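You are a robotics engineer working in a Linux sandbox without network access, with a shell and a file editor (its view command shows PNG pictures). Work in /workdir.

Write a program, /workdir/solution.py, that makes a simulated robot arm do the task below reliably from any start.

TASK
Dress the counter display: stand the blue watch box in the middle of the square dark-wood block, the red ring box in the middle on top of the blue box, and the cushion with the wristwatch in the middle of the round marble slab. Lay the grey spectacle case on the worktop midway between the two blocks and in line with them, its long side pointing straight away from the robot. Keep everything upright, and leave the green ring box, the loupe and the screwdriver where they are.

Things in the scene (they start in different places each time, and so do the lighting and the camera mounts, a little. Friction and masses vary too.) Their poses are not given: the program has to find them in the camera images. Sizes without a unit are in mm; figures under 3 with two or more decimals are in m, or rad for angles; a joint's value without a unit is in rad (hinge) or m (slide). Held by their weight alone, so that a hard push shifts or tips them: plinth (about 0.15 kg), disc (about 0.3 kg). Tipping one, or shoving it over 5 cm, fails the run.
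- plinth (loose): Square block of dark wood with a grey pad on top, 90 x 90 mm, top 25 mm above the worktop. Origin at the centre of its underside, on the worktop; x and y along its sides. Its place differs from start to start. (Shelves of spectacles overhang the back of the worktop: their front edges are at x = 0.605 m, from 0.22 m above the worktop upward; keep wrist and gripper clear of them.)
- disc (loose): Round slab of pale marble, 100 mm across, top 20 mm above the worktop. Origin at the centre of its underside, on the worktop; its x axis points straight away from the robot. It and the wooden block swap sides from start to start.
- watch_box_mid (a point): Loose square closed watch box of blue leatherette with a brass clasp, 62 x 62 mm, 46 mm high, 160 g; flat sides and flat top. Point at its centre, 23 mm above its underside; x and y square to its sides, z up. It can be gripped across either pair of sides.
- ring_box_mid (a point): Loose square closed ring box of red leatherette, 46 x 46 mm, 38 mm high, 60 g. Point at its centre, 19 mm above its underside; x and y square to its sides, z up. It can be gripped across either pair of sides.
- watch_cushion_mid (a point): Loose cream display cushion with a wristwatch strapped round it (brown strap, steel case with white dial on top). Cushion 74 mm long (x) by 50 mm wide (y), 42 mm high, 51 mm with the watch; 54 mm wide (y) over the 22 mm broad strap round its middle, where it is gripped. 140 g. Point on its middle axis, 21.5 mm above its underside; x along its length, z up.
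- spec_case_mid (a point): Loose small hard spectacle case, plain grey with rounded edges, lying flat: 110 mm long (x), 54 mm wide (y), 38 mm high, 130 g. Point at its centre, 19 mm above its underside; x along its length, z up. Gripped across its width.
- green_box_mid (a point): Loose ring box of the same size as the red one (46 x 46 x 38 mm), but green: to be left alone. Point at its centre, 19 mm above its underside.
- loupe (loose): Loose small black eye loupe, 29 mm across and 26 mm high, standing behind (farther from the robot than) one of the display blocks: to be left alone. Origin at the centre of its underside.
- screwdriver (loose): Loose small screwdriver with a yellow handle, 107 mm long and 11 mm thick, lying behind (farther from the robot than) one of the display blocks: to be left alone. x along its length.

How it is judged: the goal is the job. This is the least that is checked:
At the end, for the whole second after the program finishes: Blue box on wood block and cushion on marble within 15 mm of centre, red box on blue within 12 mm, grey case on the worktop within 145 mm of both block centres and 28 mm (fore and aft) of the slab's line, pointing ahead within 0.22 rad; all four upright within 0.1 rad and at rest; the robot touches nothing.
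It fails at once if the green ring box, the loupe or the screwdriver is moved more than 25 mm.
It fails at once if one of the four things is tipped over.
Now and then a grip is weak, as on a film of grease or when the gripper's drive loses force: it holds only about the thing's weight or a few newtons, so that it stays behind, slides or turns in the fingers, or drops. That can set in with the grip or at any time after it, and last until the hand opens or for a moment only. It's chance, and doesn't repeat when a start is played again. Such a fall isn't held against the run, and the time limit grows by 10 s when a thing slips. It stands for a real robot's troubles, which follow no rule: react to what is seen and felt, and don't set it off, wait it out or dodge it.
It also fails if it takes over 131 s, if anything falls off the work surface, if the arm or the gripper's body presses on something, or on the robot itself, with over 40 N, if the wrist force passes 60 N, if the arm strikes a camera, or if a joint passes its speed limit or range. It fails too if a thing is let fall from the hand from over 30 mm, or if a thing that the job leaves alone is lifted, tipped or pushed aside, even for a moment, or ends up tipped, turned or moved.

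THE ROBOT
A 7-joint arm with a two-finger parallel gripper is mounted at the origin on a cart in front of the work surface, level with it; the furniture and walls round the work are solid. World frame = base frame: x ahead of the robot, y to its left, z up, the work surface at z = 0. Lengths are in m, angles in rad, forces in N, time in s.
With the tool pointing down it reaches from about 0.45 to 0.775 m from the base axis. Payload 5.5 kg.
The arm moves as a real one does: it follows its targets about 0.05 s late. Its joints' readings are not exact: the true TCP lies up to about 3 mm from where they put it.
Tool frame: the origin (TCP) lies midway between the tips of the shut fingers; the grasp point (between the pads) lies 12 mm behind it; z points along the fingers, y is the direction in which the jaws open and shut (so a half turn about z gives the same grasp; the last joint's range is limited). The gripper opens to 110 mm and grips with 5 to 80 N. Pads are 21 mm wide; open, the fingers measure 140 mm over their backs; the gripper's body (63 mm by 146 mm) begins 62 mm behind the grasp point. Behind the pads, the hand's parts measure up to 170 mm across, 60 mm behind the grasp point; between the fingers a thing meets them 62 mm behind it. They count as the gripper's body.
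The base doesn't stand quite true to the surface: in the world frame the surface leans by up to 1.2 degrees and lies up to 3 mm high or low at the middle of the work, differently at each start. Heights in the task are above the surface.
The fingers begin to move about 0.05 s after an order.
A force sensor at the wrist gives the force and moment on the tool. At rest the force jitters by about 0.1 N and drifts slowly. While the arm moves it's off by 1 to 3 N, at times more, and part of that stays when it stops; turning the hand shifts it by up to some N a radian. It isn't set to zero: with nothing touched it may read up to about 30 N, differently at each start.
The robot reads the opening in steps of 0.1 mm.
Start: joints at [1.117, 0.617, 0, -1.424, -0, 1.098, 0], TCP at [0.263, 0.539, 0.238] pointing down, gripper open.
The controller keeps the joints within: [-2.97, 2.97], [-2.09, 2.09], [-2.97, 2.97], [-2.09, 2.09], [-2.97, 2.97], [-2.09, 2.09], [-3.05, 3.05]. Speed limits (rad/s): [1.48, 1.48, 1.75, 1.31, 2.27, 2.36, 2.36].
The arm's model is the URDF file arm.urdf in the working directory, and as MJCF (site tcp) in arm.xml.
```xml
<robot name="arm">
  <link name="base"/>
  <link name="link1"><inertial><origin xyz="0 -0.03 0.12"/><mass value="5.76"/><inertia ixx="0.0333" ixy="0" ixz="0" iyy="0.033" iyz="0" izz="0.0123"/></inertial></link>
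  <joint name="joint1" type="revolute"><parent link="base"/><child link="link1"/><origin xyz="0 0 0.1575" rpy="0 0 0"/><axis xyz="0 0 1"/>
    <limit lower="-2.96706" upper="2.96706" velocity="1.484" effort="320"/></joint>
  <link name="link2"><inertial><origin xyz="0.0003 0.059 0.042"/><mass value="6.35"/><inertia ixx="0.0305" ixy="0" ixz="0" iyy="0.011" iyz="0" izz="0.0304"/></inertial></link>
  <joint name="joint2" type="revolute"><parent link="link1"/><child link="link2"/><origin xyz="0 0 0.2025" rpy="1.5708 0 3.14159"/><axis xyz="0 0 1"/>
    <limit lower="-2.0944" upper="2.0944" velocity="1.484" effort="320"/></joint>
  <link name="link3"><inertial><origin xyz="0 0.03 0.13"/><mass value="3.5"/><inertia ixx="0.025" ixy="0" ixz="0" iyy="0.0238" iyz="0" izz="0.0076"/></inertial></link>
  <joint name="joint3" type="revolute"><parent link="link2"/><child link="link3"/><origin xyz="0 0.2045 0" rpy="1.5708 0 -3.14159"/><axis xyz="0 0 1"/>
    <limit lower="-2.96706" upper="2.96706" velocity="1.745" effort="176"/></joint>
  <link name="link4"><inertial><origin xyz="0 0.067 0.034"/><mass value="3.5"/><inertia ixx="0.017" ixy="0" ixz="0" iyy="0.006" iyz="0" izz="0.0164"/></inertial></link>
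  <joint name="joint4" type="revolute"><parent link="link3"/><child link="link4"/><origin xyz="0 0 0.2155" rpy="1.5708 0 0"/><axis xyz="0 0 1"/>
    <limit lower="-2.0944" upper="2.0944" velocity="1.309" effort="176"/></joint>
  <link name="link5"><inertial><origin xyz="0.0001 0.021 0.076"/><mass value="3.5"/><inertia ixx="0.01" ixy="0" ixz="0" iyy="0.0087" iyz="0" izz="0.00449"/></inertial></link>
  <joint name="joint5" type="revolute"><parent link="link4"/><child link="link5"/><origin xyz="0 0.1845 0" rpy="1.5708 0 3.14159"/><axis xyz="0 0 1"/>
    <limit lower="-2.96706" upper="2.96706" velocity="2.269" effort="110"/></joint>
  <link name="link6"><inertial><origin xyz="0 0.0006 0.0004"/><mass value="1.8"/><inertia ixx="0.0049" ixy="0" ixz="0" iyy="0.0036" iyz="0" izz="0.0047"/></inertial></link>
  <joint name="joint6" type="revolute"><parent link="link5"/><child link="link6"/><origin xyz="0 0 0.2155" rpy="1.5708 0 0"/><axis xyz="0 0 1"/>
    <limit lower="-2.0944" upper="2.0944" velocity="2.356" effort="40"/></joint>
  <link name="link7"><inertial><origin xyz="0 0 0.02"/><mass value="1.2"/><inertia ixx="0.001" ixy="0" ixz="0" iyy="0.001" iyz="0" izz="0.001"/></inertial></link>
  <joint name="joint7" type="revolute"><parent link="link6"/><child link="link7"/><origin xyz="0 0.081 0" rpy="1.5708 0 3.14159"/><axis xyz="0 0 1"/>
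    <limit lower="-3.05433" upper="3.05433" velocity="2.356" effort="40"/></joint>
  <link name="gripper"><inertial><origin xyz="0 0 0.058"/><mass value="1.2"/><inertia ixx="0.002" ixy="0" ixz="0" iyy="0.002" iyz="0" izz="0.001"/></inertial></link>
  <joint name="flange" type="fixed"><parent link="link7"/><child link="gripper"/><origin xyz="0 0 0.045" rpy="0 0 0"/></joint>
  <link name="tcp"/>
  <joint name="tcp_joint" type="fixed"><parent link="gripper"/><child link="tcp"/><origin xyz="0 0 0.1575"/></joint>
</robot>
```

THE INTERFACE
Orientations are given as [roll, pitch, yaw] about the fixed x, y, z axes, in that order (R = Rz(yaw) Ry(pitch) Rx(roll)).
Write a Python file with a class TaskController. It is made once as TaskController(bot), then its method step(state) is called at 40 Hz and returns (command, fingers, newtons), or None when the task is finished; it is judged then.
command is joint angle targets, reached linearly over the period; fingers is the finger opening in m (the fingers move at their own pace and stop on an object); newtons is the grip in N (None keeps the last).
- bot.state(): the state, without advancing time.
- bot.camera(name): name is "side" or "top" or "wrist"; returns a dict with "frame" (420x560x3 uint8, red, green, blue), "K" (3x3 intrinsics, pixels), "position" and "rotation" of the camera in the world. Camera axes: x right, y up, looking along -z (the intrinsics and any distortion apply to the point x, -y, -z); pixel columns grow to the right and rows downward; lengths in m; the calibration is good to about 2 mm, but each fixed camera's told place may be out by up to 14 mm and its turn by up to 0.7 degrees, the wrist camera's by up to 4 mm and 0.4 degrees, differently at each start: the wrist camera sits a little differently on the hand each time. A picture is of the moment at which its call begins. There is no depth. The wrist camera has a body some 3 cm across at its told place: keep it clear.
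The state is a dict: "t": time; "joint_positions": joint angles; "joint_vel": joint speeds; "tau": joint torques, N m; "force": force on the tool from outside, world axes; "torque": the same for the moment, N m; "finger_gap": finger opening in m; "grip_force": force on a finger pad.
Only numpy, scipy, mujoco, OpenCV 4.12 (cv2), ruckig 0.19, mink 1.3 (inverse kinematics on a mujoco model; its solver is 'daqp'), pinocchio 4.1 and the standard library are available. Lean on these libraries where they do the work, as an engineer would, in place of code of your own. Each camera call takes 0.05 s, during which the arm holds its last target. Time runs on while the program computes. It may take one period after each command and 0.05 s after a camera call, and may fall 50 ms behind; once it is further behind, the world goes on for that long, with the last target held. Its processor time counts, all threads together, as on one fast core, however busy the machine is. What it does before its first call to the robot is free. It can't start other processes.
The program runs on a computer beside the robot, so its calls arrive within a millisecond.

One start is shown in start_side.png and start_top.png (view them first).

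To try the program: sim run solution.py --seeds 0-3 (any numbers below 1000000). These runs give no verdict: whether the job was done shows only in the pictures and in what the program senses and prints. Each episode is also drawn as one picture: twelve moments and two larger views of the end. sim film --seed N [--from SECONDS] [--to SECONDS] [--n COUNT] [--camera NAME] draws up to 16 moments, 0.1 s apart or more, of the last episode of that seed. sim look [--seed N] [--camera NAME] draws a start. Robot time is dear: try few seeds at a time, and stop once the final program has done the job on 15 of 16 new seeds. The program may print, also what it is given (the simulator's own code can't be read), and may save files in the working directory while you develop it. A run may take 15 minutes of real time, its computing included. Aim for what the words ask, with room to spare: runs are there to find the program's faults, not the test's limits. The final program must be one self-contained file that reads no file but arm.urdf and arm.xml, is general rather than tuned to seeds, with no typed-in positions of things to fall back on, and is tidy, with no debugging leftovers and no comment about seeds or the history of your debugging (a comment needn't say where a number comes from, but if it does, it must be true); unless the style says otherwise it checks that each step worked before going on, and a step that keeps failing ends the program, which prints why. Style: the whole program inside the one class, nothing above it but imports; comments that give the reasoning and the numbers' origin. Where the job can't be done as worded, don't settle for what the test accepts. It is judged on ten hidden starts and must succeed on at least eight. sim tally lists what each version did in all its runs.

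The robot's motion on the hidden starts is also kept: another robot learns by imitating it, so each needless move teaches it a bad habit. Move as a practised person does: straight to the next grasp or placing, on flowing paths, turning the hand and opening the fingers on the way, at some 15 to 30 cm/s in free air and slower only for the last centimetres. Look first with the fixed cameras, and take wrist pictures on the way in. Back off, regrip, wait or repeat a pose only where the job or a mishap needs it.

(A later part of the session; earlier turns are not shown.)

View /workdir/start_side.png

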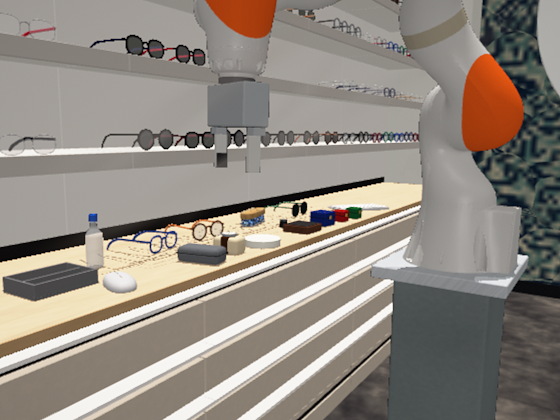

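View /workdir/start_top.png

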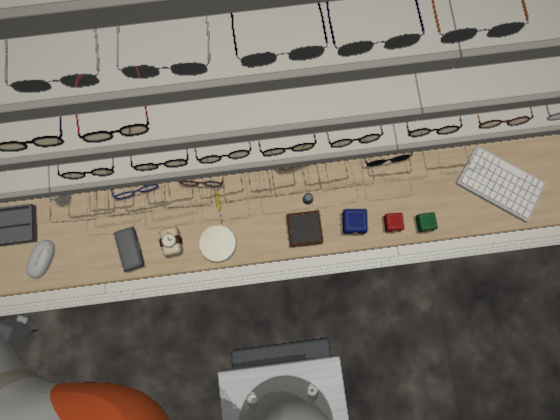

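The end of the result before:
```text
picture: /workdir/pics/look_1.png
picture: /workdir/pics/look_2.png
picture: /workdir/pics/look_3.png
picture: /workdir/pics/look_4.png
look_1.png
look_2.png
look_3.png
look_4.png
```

```bash
cd /workdir; mkdir -p d; cat > probe.py <<'E'
import numpy as np, pickle, os, time
class TaskController:
    def __init__(s,bot):
        s.bot=bot
    def step(s,st):
        d={n:s.bot.camera(n) for n in("top","side","wrist")}
        d['st']=st
        pickle.dump(d,open('d/p_%d.pkl'%(time.time()*1000),'wb'))
        for n in("top","side","wrist"): print(n,np.round(d[n]['position'],4),np.round(d[n]['rotation'],3).tolist(),np.round(d[n]['K'],1).tolist(),[k for k in d[n]])
        print(st)
        return None
E
time sim run probe.py --seeds 0-2; ls d pics
```

View /workdir/pics/look_1.png

View /workdir/pics/look_4.png

```text
seed 0: ran (1.45 s)
  peaks (forces smoothed over 0.04 s; joint_speed as a share of its limit): {'wrist_N': 0.03, 'joint_speed': 0.0}
  printed:
    top [ 0.2816 -0.04    1.3423] [0.197, 0.011, -1.581] [[506.4, 0.0, 282.1], [0.0, 506.4, 210.2], [0.0, 0.0, 1.0]] ['frame', 'K', 'position', 'rotation']
    side [-0.3147  1.2979  0.3007] [1.404, 0.018, -2.593] [[526.2, 0.0, 281.9], [0.0, 526.2, 218.1], [0.0, 0.0, 1.0]] ['frame', 'K', 'position', 'rotation']
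    wrist [0.291  0.611  0.3754] [-0.299, 0.001, -0.456] [[387.5, 0.0, 281.8], [0.0, 387.5, 212.1], [0.0, 0.0, 1.0]] ['frame', 'K', 'position', 'rotation']
    {'t': 0.0, 'joint_positions': array([ 1.11699400e+00,  6.17296849e-01,  1.12777014e-05, -1.42439735e+00,
            4.50172123e-08,  1.09828461e+00,  1.11652231e-05]), 'joint_vel': array([-0.00098254, -0.00057195, -0.00048553,  0.00019585,  0.00043535,
            0.00174079,  0.00032611]), 'tau': array([-3.70150860e-01, -6.05752217e+01, -7.08479402e-01,  2.45295437e+01,
           -6.49129826e-01,  3.96732863e-02,  3.49241980e-02]), 'force': array([  5.44766466,  10.56341607, -17.69965417]), 'torque': array([ 0.47274478, -0.06266684,  0.10551727]), 'grip_force': 0.0, 'finger_gap': 0.110553}
seed 1: ran (1.45 s)
  peaks (forces smoothed over 0.04 s; joint_speed as a share of its limit): {'wrist_N': 0.03, 'joint_speed': 0.0}
  printed:
    top [ 0.2931 -0.0313  1.3325] [0.157, 0.0, -1.59] [[506.4, 0.0, 282.1], [0.0, 506.4, 210.2], [0.0, 0.0, 1.0]] ['frame', 'K', 'position', 'rotation']
    side [-0.2918  1.3057  0.3189] [1.393, -0.01, -2.61] [[526.2, 0.0, 281.9], [0.0, 526.2, 218.1], [0.0, 0.0, 1.0]] ['frame', 'K', 'position', 'rotation']
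    wrist [0.291  0.611  0.3754] [-0.299, 0.001, -0.456] [[387.5, 0.0, 281.8], [0.0, 387.5, 212.1], [0.0, 0.0, 1.0]] ['frame', 'K', 'position', 'rotation']
    {'t': 0.0, 'joint_positions': array([ 1.11700123e+00,  6.17303469e-01,  1.29641898e-06, -1.42440455e+00,
            1.85972721e-06,  1.09830345e+00, -3.11440626e-06]), 'joint_vel': array([-9.07381339e-04,  1.49857754e-06,  1.04758669e-03,  1.17632515e-03,
            6.35270644e-04,  1.63502165e-03,  3.47683832e-04]), 'tau': array([-9.19306012e-01, -5.99177522e+01, -9.46553155e-01,  2.48634330e+01,
           -6.48959587e-01, -7.47523444e-03,  3.45295242e-02]), 'force': array([  1.59876241, -10.00410178,  -4.56230605]), 'torque': array([ 0.00949097, -0.07086163,  0.13649666]), 'grip_force': 0.0, 'finger_gap': 0.110553}
seed 2: ran (1.45 s)
  peaks (forces smoothed over 0.04 s; joint_speed as a share of its limit): {'wrist_N': 0.03, 'joint_speed': 0.0}
  printed:
    top [ 0.2595 -0.0631  1.3647] [0.2, 0.025, -1.601] [[506.4, 0.0, 282.1], [0.0, 506.4, 210.2], [0.0, 0.0, 1.0]] ['frame', 'K', 'position', 'rotation']
    side [-0.2908  1.3009  0.3187] [1.403, 0.041, -2.586] [[526.2, 0.0, 281.9], [0.0, 526.2, 218.1], [0.0, 0.0, 1.0]] ['frame', 'K', 'position', 'rotation']
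    wrist [0.291  0.611  0.3754] [-0.299, 0.001, -0.456] [[387.5, 0.0, 281.8], [0.0, 387.5, 212.1], [0.0, 0.0, 1.0]] ['frame', 'K', 'position', 'rotation']
    {'t': 0.0, 'joint_positions': array([ 1.11701095e+00,  6.17303718e-01,  6.06164287e-06, -1.42439803e+00,
           -5.87271122e-06,  1.09830937e+00,  1.77541543e-06]), 'joint_vel': array([ 4.80352340e-04,  2.75608669e-04,  5.44647185e-04, -1.11875810e-03,
            3.48095968e-04, -6.52245558e-05,  3.85436023e-05]), 'tau': array([-2.33974044e-01, -6.07094360e+01, -6.83955123e-01,  2.44622589e+01,
           -6.30538855e-01,  5.62541863e-02, -6.12603461e-03]), 'force': array([ -0.40647631,  -3.86670487, -15.17171768]), 'torque': array([-0.09064566, -0.19396632,  0.05009224]), 'grip_force': 0.0, 'finger_gap': 0.110553}
3 run
d:
p_1799217349654.pkl
p_1799217349888.pkl
p_1799217350511.pkl

pics:
look_1.png
look_2.png
look_3.png
look_4.png

real	0m3.330s
user	0m0.020s
sys	0m0.007s
```

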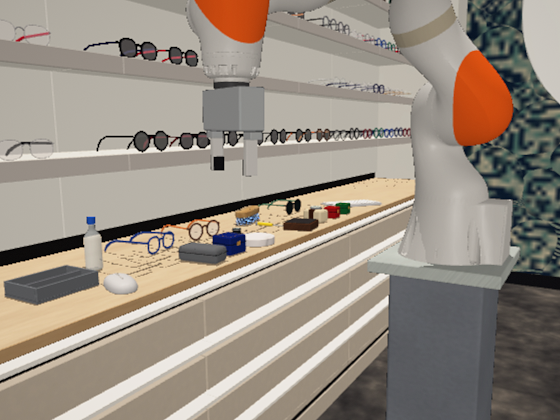

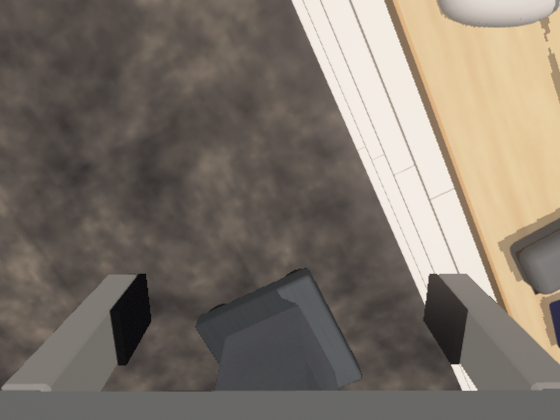

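```bash
cd /workdir; sim run probe.py --seeds 3-15 >/dev/null; cat > util.py <<'E'
import numpy as np,cv2,pickle,glob,mujoco
from scipy.spatial.transform import Rotation as Ro
def proj(c,P):
    R=Ro.from_euler('xyz',c['rotation']).as_matrix()
    p=(P-c['position'])@R*[1,-1,-1]
    p=p@np.array(c['K']).T
    return p[...,:2]/p[...,2:]
def rect(c,z=0.02,res=0.001,x=(0.38,0.70),y=(-0.6,0.6)):
    X,Y=np.meshgrid(np.arange(x[1],x[0],-res),np.arange(y[1],y[0],-res),indexing='ij')
    uv=proj(c,np.stack([X,Y,X*0+z],-1)).astype('f4')
    return cv2.remap(c['frame'],uv[...,0],uv[...,1],cv2.INTER_CUBIC)
m=mujoco.MjModel.from_xml_path('arm.xml');d=mujoco.MjData(m)
def fk(q):
    d.qpos[:]=q;mujoco.mj_kinematics(m,d);return d.site_xpos[0].copy(),d.site_xmat[0].reshape(3,3).copy()
E
python -c "
from util import *
D=[pickle.load(open(f,'rb')) for f in sorted(glob.glob('d/p_*'))]
for k in range(2):
  cv2.imwrite('r%d.png'%k,np.vstack([rect(x['top'],x=(0.42,0.64),res=0.001) for x in D[8*k:8*k+8]])[...,::-1])
for x in D[:4]:
  p,R=fk(x['st']['joint_positions']);c=x['wrist']
  print(p,R.round(3),R.T@(c['position']-p),(R.T@Ro.from_euler('xyz',c['rotation']).as_matrix()).round(4))
"
```

View /workdir/r0.png

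View /workdir/r1.png

```text
[0.26303121 0.53929729 0.23750692] [[-0.438 -0.899  0.001]
 [-0.899  0.438  0.001]
 [-0.002  0.    -1.   ]] [-0.07687658  0.0063201  -0.13778589] [[ 2.000e-03 -9.550e-01 -2.965e-01]
 [-1.000e+00 -1.600e-03 -1.400e-03]
 [ 9.000e-04  2.965e-01 -9.550e-01]]
[0.26303652 0.53929322 0.23750475] [[-0.438 -0.899  0.001]
 [-0.899  0.438  0.001]
 [-0.002  0.    -1.   ]] [-0.07688495  0.00632745 -0.13778075] [[ 2.000e-03 -9.550e-01 -2.965e-01]
 [-1.000e+00 -1.600e-03 -1.400e-03]
 [ 9.000e-04  2.965e-01 -9.550e-01]]
[0.26303997 0.53930211 0.2375113 ] [[-0.438 -0.899  0.001]
 [-0.899  0.438  0.001]
 [-0.002  0.    -1.   ]] [-0.0768796   0.00632945 -0.13776494] [[ 2.000e-03 -9.550e-01 -2.965e-01]
 [-1.000e+00 -1.600e-03 -1.400e-03]
 [ 9.000e-04  2.965e-01 -9.550e-01]]
[0.26303582 0.53929782 0.23750744] [[-0.438 -0.899  0.001]
 [-0.899  0.438  0.001]
 [-0.002  0.    -1.   ]] [-0.07687947  0.00632788 -0.13777485] [[ 2.000e-03 -9.550e-01 -2.965e-01]
 [-1.000e+00 -1.600e-03 -1.400e-03]
 [ 9.000e-04  2.965e-01 -9.550e-01]]
```

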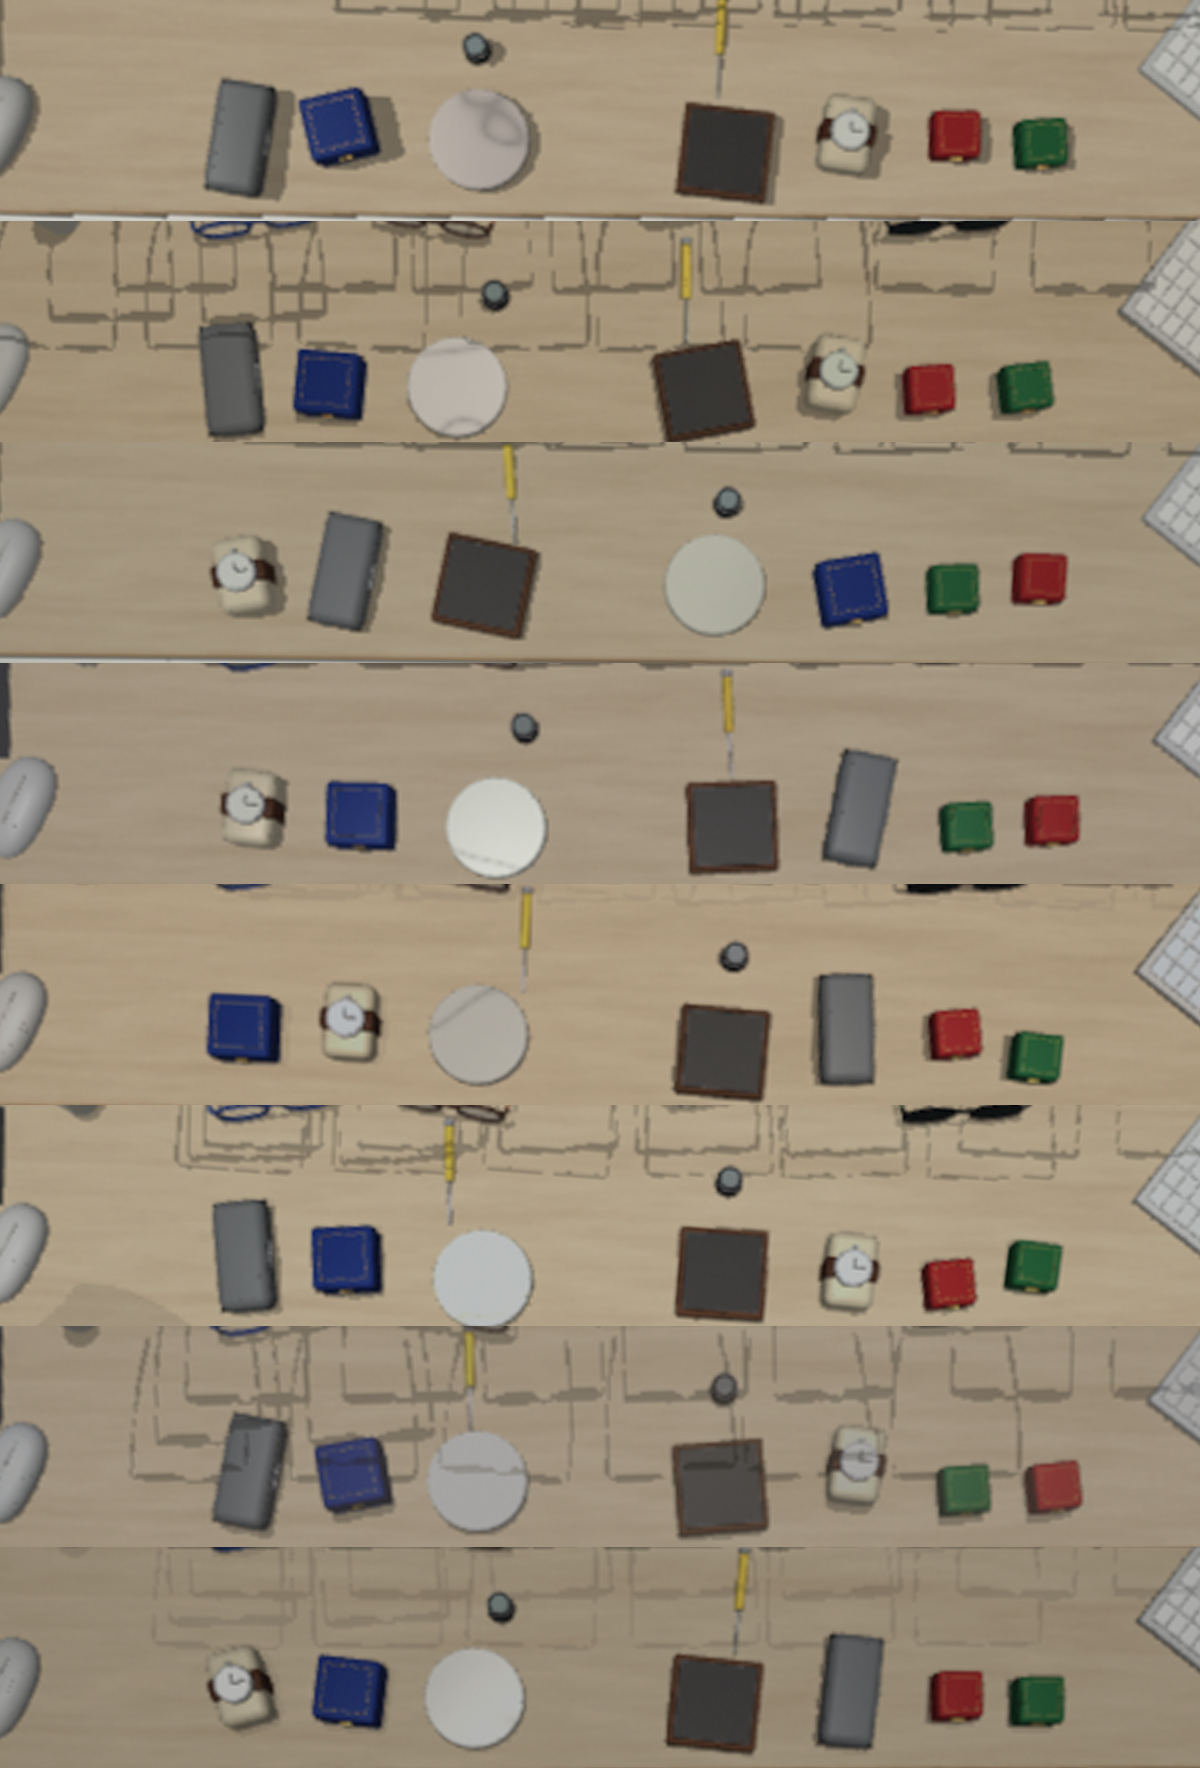

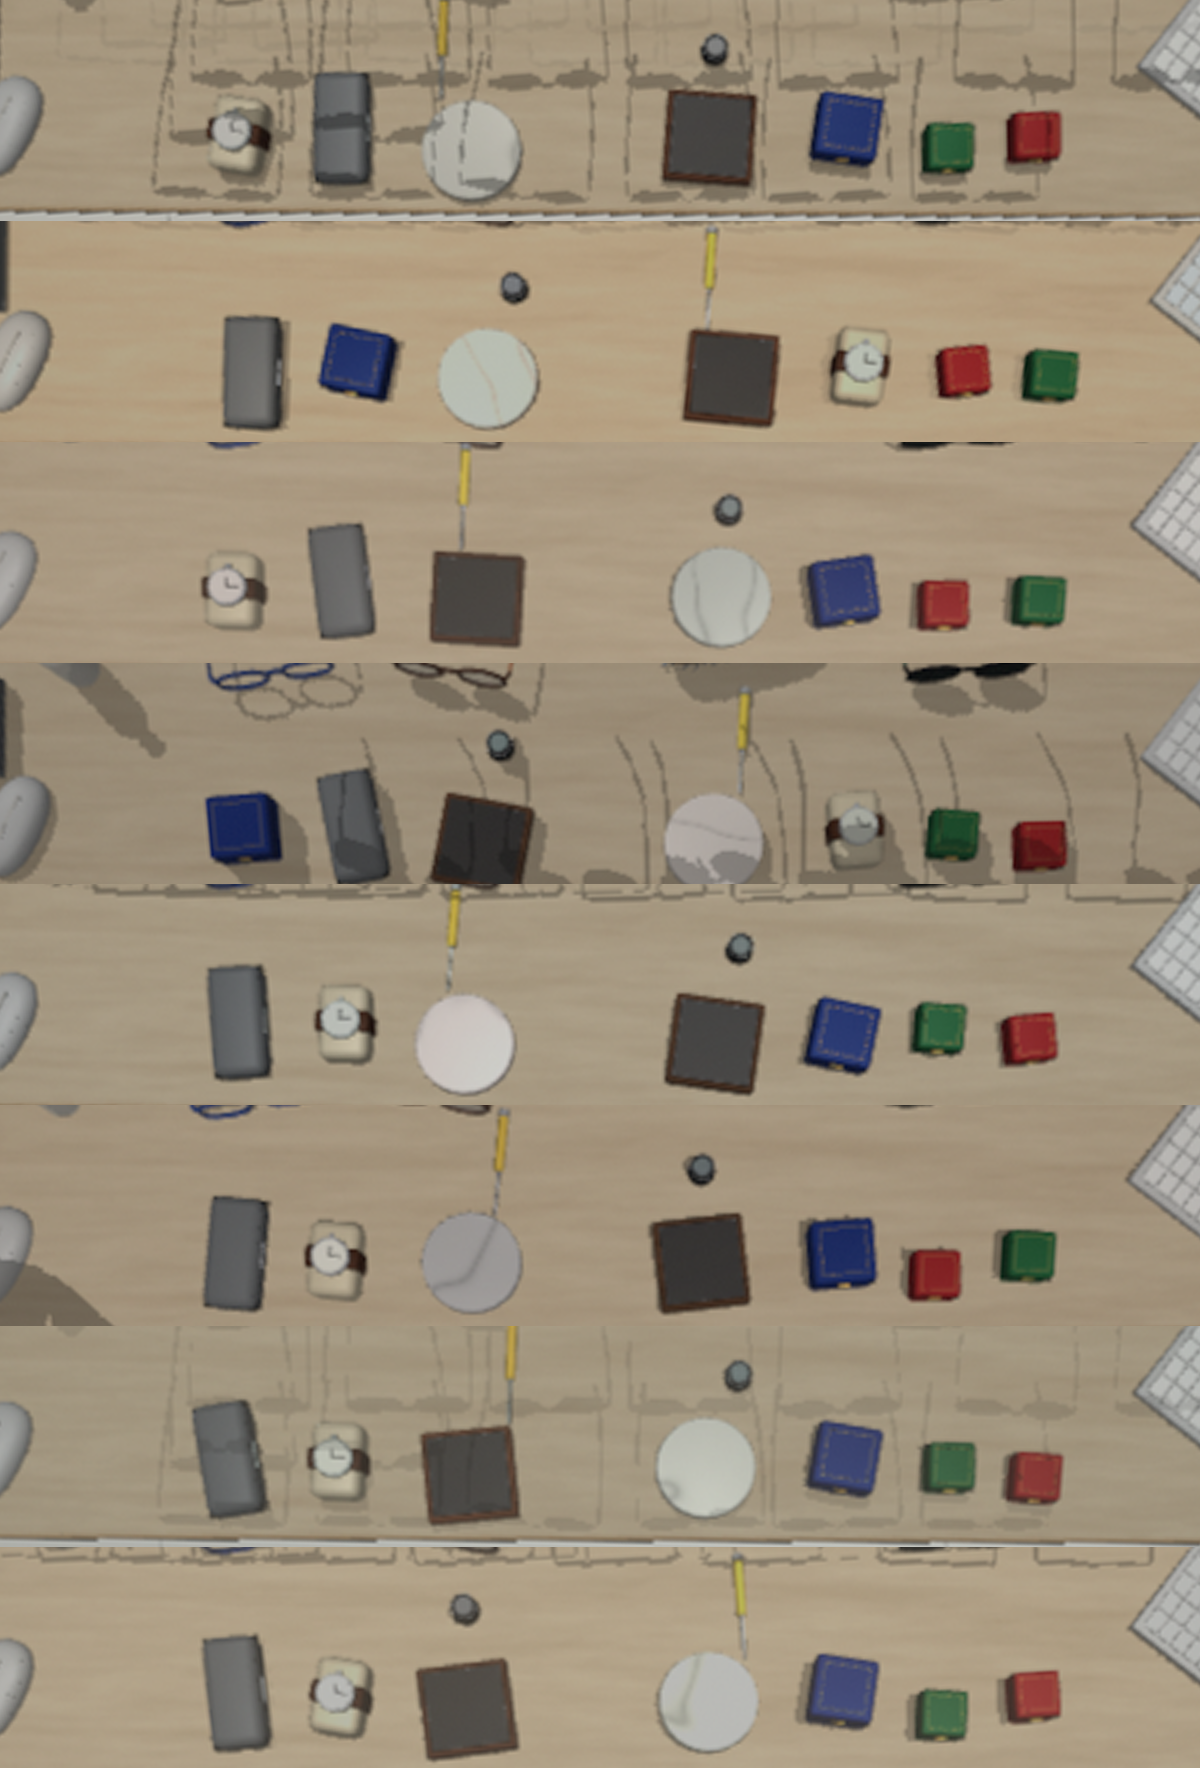

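```bash
cd /workdir; cat > probe2.py <<'E'
import numpy as np, pickle, time, mujoco, mink
from scipy.spatial.transform import Rotation as Ro
class TaskController:
    def __init__(s,bot):
        s.bot=bot; s.m=mujoco.MjModel.from_xml_path('arm.xml'); s.c=mink.Configuration(s.m)
        s.task=mink.FrameTask('tcp','site',1.0,0.5); s.post=mink.PostureTask(s.m,[0,0,.05,0,0,0,0]); s.post.set_target(np.zeros(7))
        s.g=s.run(); s.log=[]; s.pics=[]; s.gap=.11
    def ik(s,p):
        R=Ro.from_euler('ZY',[p[3],np.pi-p[4]]).as_matrix()
        s.task.set_target(mink.SE3.from_rotation_and_translation(mink.SO3.from_matrix(R),p[:3]))
        for i in range(2): s.c.integrate_inplace(mink.solve_ik(s.c,[s.task,s.post],1.0,'daqp',1e-8),1.0)
        return s.c.q.copy()
    def pic(s,n='wrist'):
        st=s.bot.state(); c=s.bot.camera(n); c['st']=st; c['name']=n; s.pics.append(c)
    def go(s,b,T,every=0,mode=0):
        a=s.p.copy(); b=np.array(b); n=int(T*40); i=0
        f=lambda u:(lambda u:u*u*(3-2*u))(min(u/n,1))
        while i<n:
            i+=1
            if every and i%every==0:
                if mode==1:
                    yield s.ik(a+(b-a)*f(i+1)); s.pic(); i+=3
                elif mode==2:
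                    yield s.ik(a+(b-a)*f(i+.33)); yield s.ik(a+(b-a)*f(i+2)); s.pic(); yield s.ik(a+(b-a)*f(i+3.67)); i+=5
                else: s.pic()
            yield s.ik(a+(b-a)*f(i))
        s.p=b
    def run(s):
        s.c.update(s.st['joint_positions']); s.pic('top'); s.pic()
        s.p=np.array([.263,.5393,.2375,1.117,0])
        yield from s.go([.47,.38,.13,0,.1],1.5,20,0)
        s.gap=.07
        yield from s.go([.47,-.44,.12,0,.1],4,16,1)
        s.pic('top'); s.gap=.11
        yield from s.go([.48,-.40,.12,1.57,.1],1.5)
        s.gap=.08
        yield from s.go([.48,.3,.12,1.57,.1],3.5,18,2)
        pickle.dump((s.log,s.pics),open('d/w_%d.pkl'%(time.time()*1000),'wb'))
    def step(s,st):
        s.st=st; t=time.process_time(); q=next(s.g,None)
        if q is None: return None
        s.log.append((st,q,time.process_time()-t)); return q,s.gap,30
E
sim run probe2.py --seeds 0; python -c "
from util import *
log,pics=pickle.load(open(sorted(glob.glob('d/w_*'))[-1],'rb'))
F=[p['frame'] for p in pics]; print(len(F))
F=F[2:]; F+= [F[0]*0]*(20-len(F))
cv2.imwrite('r0.png',cv2.resize(np.vstack([np.hstack(F[i*4:i*4+4]) for i in range(5)]),None,fx=.8,fy=.8,interpolation=cv2.INTER_AREA)[...,::-1])
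for i,(st,q,dt) in enumerate(log):
  if 15<i<45 or 60<i<120 or 300<i<335:
    p=fk(st['joint_positions'])[0]; p2=fk(st['joint_positions']+st['joint_vel']*1e-3)[0]
    print(i,round(st['t'],3),p.round(4),(fk(q)[0]-p).round(4),round(np.linalg.norm(p2-p)*1e3,3),st['force'].round(1),round(st['finger_gap'],4),round(dt,4))
"
```

View /workdir/r0.png

```text
seed 0: ran (12.17 s)
  peaks (forces smoothed over 0.04 s; joint_speed as a share of its limit): {'wrist_N': 17.38, 'joint_speed': 0.66}
seed 0 drawn, picture: /workdir/pics/film_17_0.png
1 run
23
16 0.5 [0.2923 0.5169 0.2223] [ 0.0112 -0.0087 -0.0058] 0.204 [  4.7  11.3 -16.7] 0.11 0.0
17 0.525 [0.2961 0.5139 0.2203] [ 0.0116 -0.009  -0.006 ] 0.214 [  4.9  11.4 -19.3] 0.11 0.0009
18 0.55 [0.3001 0.5108 0.2182] [ 0.012  -0.0093 -0.0062] 0.223 [  4.8  11.6 -19.1] 0.11 0.0
19 0.575 [0.3043 0.5076 0.2161] [ 0.0124 -0.0096 -0.0064] 0.233 [  3.5  12.4 -18.8] 0.11 0.0021
20 0.65 [0.3128 0.5007 0.2117] [ 0.0085 -0.0063 -0.0045] 0.041 [  5.7  10.8 -17.1] 0.11 0.0004
21 0.675 [0.3144 0.4997 0.2108] [ 0.0117 -0.0089 -0.0061] 0.128 [ -2.7  17.  -13.4] 0.11 0.0
22 0.7 [0.3176 0.4974 0.2091] [ 0.0133 -0.0104 -0.0069] 0.212 [  0.   14.4 -15.3] 0.11 0.0
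23 0.725 [0.3219 0.4942 0.2069] [ 0.0139 -0.011  -0.0072] 0.255 [  2.5  10.5 -17.1] 0.11 0.0
24 0.75 [0.3267 0.4905 0.2044] [ 0.0141 -0.0111 -0.0073] 0.271 [  2.7   9.7 -16.3] 0.11 0.0
25 0.775 [0.3317 0.4866 0.2018] [ 0.0142 -0.0111 -0.0074] 0.275 [  3.6  10.9 -16.3] 0.11 0.0001
26 0.8 [0.3368 0.4826 0.1992] [ 0.0143 -0.0111 -0.0074] 0.277 [  4.6  10.9 -18.5] 0.11 0.0003
27 0.825 [0.3418 0.4787 0.1966] [ 0.0143 -0.0111 -0.0075] 0.278 [  4.2   9.9 -17.3] 0.11 0.0
28 0.85 [0.3469 0.4748 0.1939] [ 0.0144 -0.0111 -0.0075] 0.279 [  5.8   8.9 -17.4] 0.11 0.0
29 0.875 [0.3521 0.4708 0.1913] [ 0.0144 -0.0111 -0.0075] 0.282 [  5.4  10.1 -18.6] 0.11 0.0
30 0.9 [0.3572 0.4668 0.1886] [ 0.0144 -0.0111 -0.0075] 0.282 [  4.7   9.4 -18.1] 0.11 0.0
31 0.925 [0.3624 0.4628 0.1859] [ 0.0144 -0.0111 -0.0075] 0.284 [  5.4   9.8 -19.2] 0.11 0.0
32 0.95 [0.3676 0.4588 0.1832] [ 0.0144 -0.0111 -0.0075] 0.283 [  5.    9.  -18.7] 0.11 0.0
33 0.975 [0.3728 0.4548 0.1805] [ 0.0143 -0.011  -0.0075] 0.282 [  4.1   9.6 -18.5] 0.11 0.0
34 1.0 [0.3779 0.4509 0.1778] [ 0.0142 -0.0109 -0.0074] 0.28 [  6.2  10.6 -18.8] 0.11 0.0
35 1.025 [0.3831 0.4469 0.1752] [ 0.0141 -0.0108 -0.0073] 0.279 [  8.2  11.4 -17.8] 0.11 0.0
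36 1.05 [0.3882 0.443  0.1725] [ 0.0139 -0.0107 -0.0072] 0.277 [  5.9  10.4 -17.3] 0.11 0.0
37 1.075 [0.3932 0.4391 0.1699] [ 0.0137 -0.0105 -0.0072] 0.274 [  5.8  11.7 -17.4] 0.11 0.0
38 1.1 [0.3983 0.4353 0.1674] [ 0.0134 -0.0104 -0.0071] 0.271 [  6.3  10.1 -18.2] 0.11 0.0
39 1.125 [0.4031 0.4315 0.1648] [ 0.0132 -0.0102 -0.0069] 0.266 [  5.9  10.9 -17.9] 0.11 0.0021
40 1.2 [0.4123 0.4238 0.1599] [ 0.0085 -0.006  -0.0044] 0.044 [  5.7   9.1 -17.8] 0.11 0.0
41 1.225 [0.4141 0.4228 0.159 ] [ 0.0112 -0.0084 -0.0058] 0.132 [ -0.3  16.  -14.1] 0.11 0.0
42 1.25 [0.4173 0.4207 0.1573] [ 0.0122 -0.0096 -0.0063] 0.209 [  2.   13.9 -15.8] 0.11 0.0
43 1.275 [0.4215 0.4176 0.1552] [ 0.0122 -0.0096 -0.0064] 0.24 [  4.2  11.2 -17.2] 0.11 0.0
44 1.3 [0.4259 0.4141 0.1529] [ 0.0117 -0.0092 -0.0061] 0.244 [  4.5   9.8 -18.1] 0.11 0.0
61 1.775 [0.47   0.3799 0.1299] [-0.     -0.0003  0.    ] 0.002 [  6.   10.8 -17.7] 0.11 0.0
62 1.8 [0.47   0.3799 0.1299] [-0.     -0.0007  0.    ] 0.001 [  6.2  10.6 -17.9] 0.11 0.0004
63 1.825 [0.47   0.3797 0.13  ] [-0.     -0.0013  0.    ] 0.007 [  6.2  10.8 -17.6] 0.1069 0.0002
64 1.85 [0.47   0.3795 0.13  ] [-0.     -0.0018  0.    ] 0.015 [  6.4  11.2 -18. ] 0.1009 0.0
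65 1.875 [0.47  0.379 0.13 ] [ 0.     -0.0024 -0.    ] 0.023 [  6.   11.  -17.7] 0.093 0.0
66 1.9 [0.47   0.3783 0.13  ] [ 0.     -0.0029 -0.    ] 0.03 [  6.4  11.1 -17.8] 0.0844 0.0
67 1.925 [0.4699 0.3775 0.1299] [ 0.0001 -0.0034  0.    ] 0.037 [  6.8  11.1 -17.9] 0.0784 0.001
68 1.95 [0.4699 0.3764 0.1299] [ 0.0001 -0.0039 -0.    ] 0.045 [  6.9  11.  -17.9] 0.0749 0.0011
69 1.975 [0.47   0.3752 0.1299] [ 0.     -0.0044 -0.    ] 0.053 [  6.1  10.4 -17.7] 0.073 0.0
70 2.0 [0.47   0.3738 0.1299] [ 0.     -0.0049 -0.    ] 0.06 [  6.2  10.7 -17.5] 0.0717 0.0
71 2.025 [0.47   0.3722 0.1299] [ 0.     -0.0054 -0.    ] 0.067 [  6.4  11.2 -18.1] 0.0711 0.0
72 2.05 [0.47   0.3705 0.1299] [ 0.     -0.0058 -0.0001] 0.073 [  6.8  10.9 -17.7] 0.0706 0.0
73 2.075 [0.47   0.3686 0.1298] [ 0.     -0.0063 -0.0001] 0.081 [  6.1  10.7 -18.1] 0.0703 0.0
74 2.1 [0.47   0.3665 0.1298] [ 0.     -0.0067 -0.0001] 0.087 [  5.8  10.8 -17.2] 0.0702 0.0
75 2.125 [0.47   0.3642 0.1298] [ 0.     -0.01   -0.0001] 0.093 [  5.4  11.  -17.7] 0.0702 0.0008
76 2.15 [0.47   0.3617 0.1298] [ 0.     -0.0137 -0.0002] 0.106 [  6.7  14.6 -18.3] 0.07 0.0006
77 2.225 [0.4701 0.3538 0.1297] [-0.0001 -0.009  -0.0001] 0.042 [  8.3  12.7 -17.8] 0.07 0.0
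78 2.25 [0.47   0.3517 0.1297] [ 0.     -0.0103 -0.0001] 0.128 [  5.   17.  -16.7] 0.07 0.0
79 2.275 [0.4699 0.3482 0.1296] [ 0.0001 -0.0104 -0.0001] 0.152 [  6.4  11.2 -17.2] 0.07 0.0
80 2.3 [0.4699 0.3444 0.1296] [ 0.0001 -0.0104 -0.0001] 0.149 [  6.   10.7 -17.1] 0.07 0.0
81 2.325 [0.47   0.3407 0.1295] [ 0.     -0.0105 -0.0001] 0.146 [  6.3  11.  -17.3] 0.07 0.0
82 2.35 [0.47   0.337  0.1295] [ 0.     -0.0108 -0.0001] 0.148 [  6.2  10.5 -18. ] 0.07 0.0003
83 2.375 [0.47   0.3333 0.1294] [ 0.     -0.0112 -0.0001] 0.152 [  5.2  10.2 -17.8] 0.07 0.0
84 2.4 [0.47   0.3294 0.1294] [ 0.     -0.0116 -0.0001] 0.158 [  6.   10.7 -18.4] 0.07 0.0
85 2.425 [0.47   0.3254 0.1293] [ 0.     -0.0119 -0.0001] 0.163 [  6.   10.9 -18.5] 0.07 0.0
86 2.45 [0.47   0.3212 0.1293] [ 0.     -0.0123 -0.0001] 0.169 [  5.8  11.5 -18.1] 0.07 0.0
87 2.475 [0.47   0.317  0.1292] [ 0.     -0.0126 -0.0002] 0.173 [  5.4  11.  -17.9] 0.07 0.0
88 2.5 [0.47   0.3126 0.1292] [ 0.     -0.013  -0.0002] 0.179 [  5.5  10.5 -18. ] 0.07 0.0
89 2.525 [0.47   0.308  0.1291] [ 0.     -0.0183 -0.0002] 0.183 [  4.9  10.2 -17.8] 0.07 0.0002
90 2.55 [0.47   0.3032 0.1291] [-0.     -0.0238 -0.0003] 0.2 [  7.4  15.9 -17.9] 0.07 0.0006
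91 2.625 [0.4701 0.2889 0.1288] [-0.0001 -0.0148 -0.0001] 0.07 [  9.9  13.  -18.4] 0.07 0.0
92 2.65 [0.47   0.2854 0.1289] [-0.     -0.0166 -0.0002] 0.213 [  5.1  21.  -16.9] 0.07 0.0
93 2.675 [0.47   0.2796 0.1288] [ 0.     -0.0164 -0.0002] 0.248 [  6.   10.7 -18.2] 0.07 0.0
94 2.7 [0.47   0.2735 0.1287] [ 0.     -0.0159 -0.0002] 0.237 [  6.    9.8 -18.9] 0.07 0.0
95 2.725 [0.47   0.2677 0.1286] [ 0.     -0.0158 -0.0002] 0.228 [  6.8  10.5 -19.5] 0.07 0.0
96 2.75 [0.47   0.262  0.1286] [-0.     -0.016  -0.0002] 0.225 [  6.7  11.3 -19. ] 0.07 0.0
97 2.775 [0.47   0.2564 0.1285] [-0.     -0.0162 -0.0002] 0.227 [  7.1  11.  -19.4] 0.07 0.0
98 2.8 [0.47   0.2507 0.1284] [-0.     -0.0165 -0.0002] 0.231 [  7.1  10.5 -19. ] 0.07 0.0
99 2.825 [0.47   0.2448 0.1284] [-0.     -0.0168 -0.0002] 0.235 [  5.8  11.2 -17.5] 0.07 0.0003
100 2.85 [0.47   0.2389 0.1283] [-0.     -0.017  -0.0002] 0.239 [  6.4   9.4 -17. ] 0.07 0.0
101 2.875 [0.47   0.2329 0.1282] [-0.     -0.0173 -0.0002] 0.243 [  6.4   9.7 -17.9] 0.07 0.0
102 2.9 [0.47   0.2268 0.1281] [-0.     -0.0175 -0.0002] 0.246 [  6.7   9.6 -17.2] 0.07 0.0
103 2.925 [0.47   0.2206 0.1281] [-0.     -0.0242 -0.0003] 0.249 [  7.5  10.1 -17.9] 0.07 0.0
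104 2.95 [0.47   0.2141 0.128 ] [-0.     -0.031  -0.0004] 0.268 [  7.9  17.4 -17.3] 0.07 0.0033
105 3.025 [0.4701 0.1953 0.1277] [-0.0001 -0.0189 -0.0002] 0.092 [  8.3  13.3 -17.4] 0.07 0.0004
106 3.05 [0.4701 0.1907 0.1277] [-0.0001 -0.021  -0.0003] 0.277 [  5.   22.1 -15.7] 0.07 0.0
107 3.075 [0.4701 0.1833 0.1277] [-0.0001 -0.0205 -0.0003] 0.315 [  5.9  11.5 -16.5] 0.07 0.0013
108 3.1 [0.47   0.1756 0.1275] [-0.     -0.0197 -0.0003] 0.298 [  7.1   9.7 -17.2] 0.07 0.0
109 3.125 [0.47   0.1684 0.1274] [-0.     -0.0194 -0.0002] 0.283 [  6.2   9.6 -18.1] 0.07 0.0
110 3.15 [0.47   0.1614 0.1273] [-0.     -0.0194 -0.0002] 0.278 [  6.5  10.1 -18.2] 0.07 0.0
111 3.175 [0.47   0.1544 0.1272] [-0.     -0.0196 -0.0002] 0.278 [  5.7   9.9 -18.8] 0.07 0.0
112 3.2 [0.47   0.1475 0.1272] [-0.     -0.0197 -0.0002] 0.28 [  5.5   9.4 -17.8] 0.07 0.0004
113 3.225 [0.47   0.1404 0.1271] [-0.     -0.0199 -0.0003] 0.282 [  6.    8.8 -17.3] 0.07 0.0
114 3.25 [0.47   0.1334 0.127 ] [-0.     -0.02   -0.0003] 0.284 [  6.2   9.8 -17.1] 0.07 0.0
115 3.275 [0.47   0.1262 0.1269] [-0.     -0.0202 -0.0003] 0.287 [  6.5  10.1 -17. ] 0.07 0.0
116 3.3 [0.47   0.119  0.1268] [-0.     -0.0203 -0.0003] 0.289 [  6.3   9.5 -18. ] 0.07 0.0
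117 3.325 [0.47   0.1118 0.1267] [-0.     -0.0278 -0.0004] 0.29 [  7.4   8.7 -18.2] 0.07 0.0
118 3.35 [0.47   0.1043 0.1267] [-0.     -0.0352 -0.0004] 0.311 [  5.7  16.5 -17.5] 0.07 0.0017
119 3.425 [0.47   0.0828 0.1264] [ 0.     -0.0213 -0.0002] 0.106 [  5.9  15.1 -17.7] 0.07 0.0007
301 8.425 [ 0.48   -0.2623  0.12  ] [ 0.      0.0198 -0.    ] 0.3 [  3.6   6.4 -16.6] 0.08 0.0007
302 8.45 [ 0.4799 -0.2549  0.12  ] [ 0.0001  0.0188 -0.    ] 0.293 [  3.4  12.5 -17.2] 0.08 0.0
303 8.475 [ 0.48   -0.2478  0.12  ] [0.     0.0183 0.    ] 0.271 [  3.9  11.7 -17. ] 0.08 0.0004
304 8.5 [ 0.48   -0.2411  0.12  ] [-0.      0.0182  0.    ] 0.262 [  5.   11.3 -17.6] 0.08 0.0013
305 8.525 [ 0.48   -0.2346  0.12  ] [-0.      0.0183  0.    ] 0.259 [  4.7  12.  -18.3] 0.08 0.0
306 8.55 [ 0.48   -0.2281  0.12  ] [-0.      0.0185 -0.    ] 0.261 [  5.4   9.6 -18.2] 0.08 0.0006
307 8.575 [ 0.48   -0.2215  0.12  ] [-0.      0.0188 -0.    ] 0.265 [  5.4   9.8 -19. ] 0.08 0.0
308 8.6 [ 0.48   -0.2149  0.12  ] [-0.     0.019 -0.   ] 0.268 [  5.5   9.5 -18.4] 0.08 0.0008
309 8.625 [ 0.48   -0.2082  0.12  ] [-0.      0.0192 -0.    ] 0.27 [  5.2   8.3 -18.7] 0.08 0.0
310 8.65 [ 0.48   -0.2014  0.12  ] [-0.      0.0193 -0.    ] 0.274 [  5.    7.7 -19.2] 0.08 0.0
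311 8.675 [ 0.48   -0.1945  0.12  ] [-0.      0.0195 -0.    ] 0.276 [  5.4   9.4 -18.7] 0.08 0.0
312 8.7 [ 0.48   -0.1876  0.12  ] [-0.     0.022 -0.   ] 0.279 [  5.    9.1 -17.2] 0.08 0.0
313 8.725 [ 0.48   -0.1805  0.12  ] [-0.      0.0269 -0.    ] 0.285 [  6.9   8.1 -16.7] 0.08 0.0
314 8.75 [ 0.48   -0.1727  0.12  ] [-0.      0.0311 -0.    ] 0.341 [  7.    4.  -17.1] 0.08 0.0024
315 8.825 [ 0.4801 -0.1523  0.12  ] [-0.0001  0.0204 -0.    ] 0.086 [  7.3   8.9 -19.2] 0.08 0.0
316 8.85 [ 0.4801 -0.148   0.12  ] [-0.0001  0.0235 -0.    ] 0.257 [  3.5  -4.9 -18.6] 0.08 0.0
317 8.875 [ 0.4801 -0.1403  0.12  ] [-0.0001  0.0232 -0.    ] 0.357 [  3.9   6.3 -19.1] 0.08 0.001
318 8.9 [ 0.48   -0.1315  0.12  ] [-0.      0.0218 -0.    ] 0.344 [  5.1  12.2 -18.2] 0.08 0.0
319 8.925 [ 0.48   -0.1233  0.12  ] [-0.     0.021 -0.   ] 0.316 [  3.8  12.3 -16.8] 0.08 0.0008
320 8.95 [ 0.48   -0.1156  0.12  ] [-0.      0.0207  0.    ] 0.301 [  2.7  10.2 -18.5] 0.08 0.0
321 8.975 [ 0.48   -0.1081  0.12  ] [-0.      0.0207 -0.    ] 0.296 [  4.8   9.4 -16.1] 0.08 0.0
322 9.0 [ 0.48   -0.1007  0.12  ] [-0.      0.0207 -0.    ] 0.296 [  4.8   9.3 -16.5] 0.08 0.0
323 9.025 [ 0.48   -0.0933  0.12  ] [-0.      0.0208 -0.    ] 0.297 [  5.   10.1 -16.2] 0.08 0.0
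324 9.05 [ 0.48   -0.0858  0.12  ] [-0.      0.0208 -0.    ] 0.298 [  3.8   9.3 -17. ] 0.08 0.0006
325 9.075 [ 0.48   -0.0784  0.12  ] [-0.      0.0209 -0.    ] 0.298 [  4.7   9.7 -16.9] 0.08 0.0
326 9.1 [ 0.48   -0.0709  0.12  ] [-0.      0.0209 -0.    ] 0.299 [  4.   10.1 -17.5] 0.08 0.0
327 9.125 [ 0.48   -0.0634  0.12  ] [-0.      0.0209 -0.    ] 0.299 [  5.5  10.3 -16.5] 0.08 0.0
328 9.15 [ 0.48   -0.0559  0.12  ] [-0.      0.0234 -0.    ] 0.3 [  5.9  10.5 -17.1] 0.08 0.0
329 9.175 [ 0.48   -0.0483  0.12  ] [-0.      0.0283 -0.    ] 0.306 [  5.    7.7 -17.8] 0.08 0.0
330 9.2 [ 0.4801 -0.04    0.12  ] [-0.0001  0.0324 -0.    ] 0.361 [  5.3   2.4 -18.5] 0.08 0.002
331 9.275 [ 0.48   -0.0187  0.1201] [ 0.      0.021  -0.0001] 0.09 [  5.3   8.6 -17. ] 0.08 0.0007
332 9.3 [ 0.48   -0.0142  0.12  ] [-0.     0.024 -0.   ] 0.269 [  4.7  -5.7 -18.4] 0.08 0.0
333 9.325 [ 0.4801 -0.0063  0.12  ] [-0.0001  0.0234 -0.    ] 0.365 [  6.2   6.9 -17.8] 0.08 0.0
334 9.35 [0.4801 0.0026 0.12  ] [-0.0001  0.0219 -0.    ] 0.348 [  5.8  13.5 -17.8] 0.08 0.0008
```

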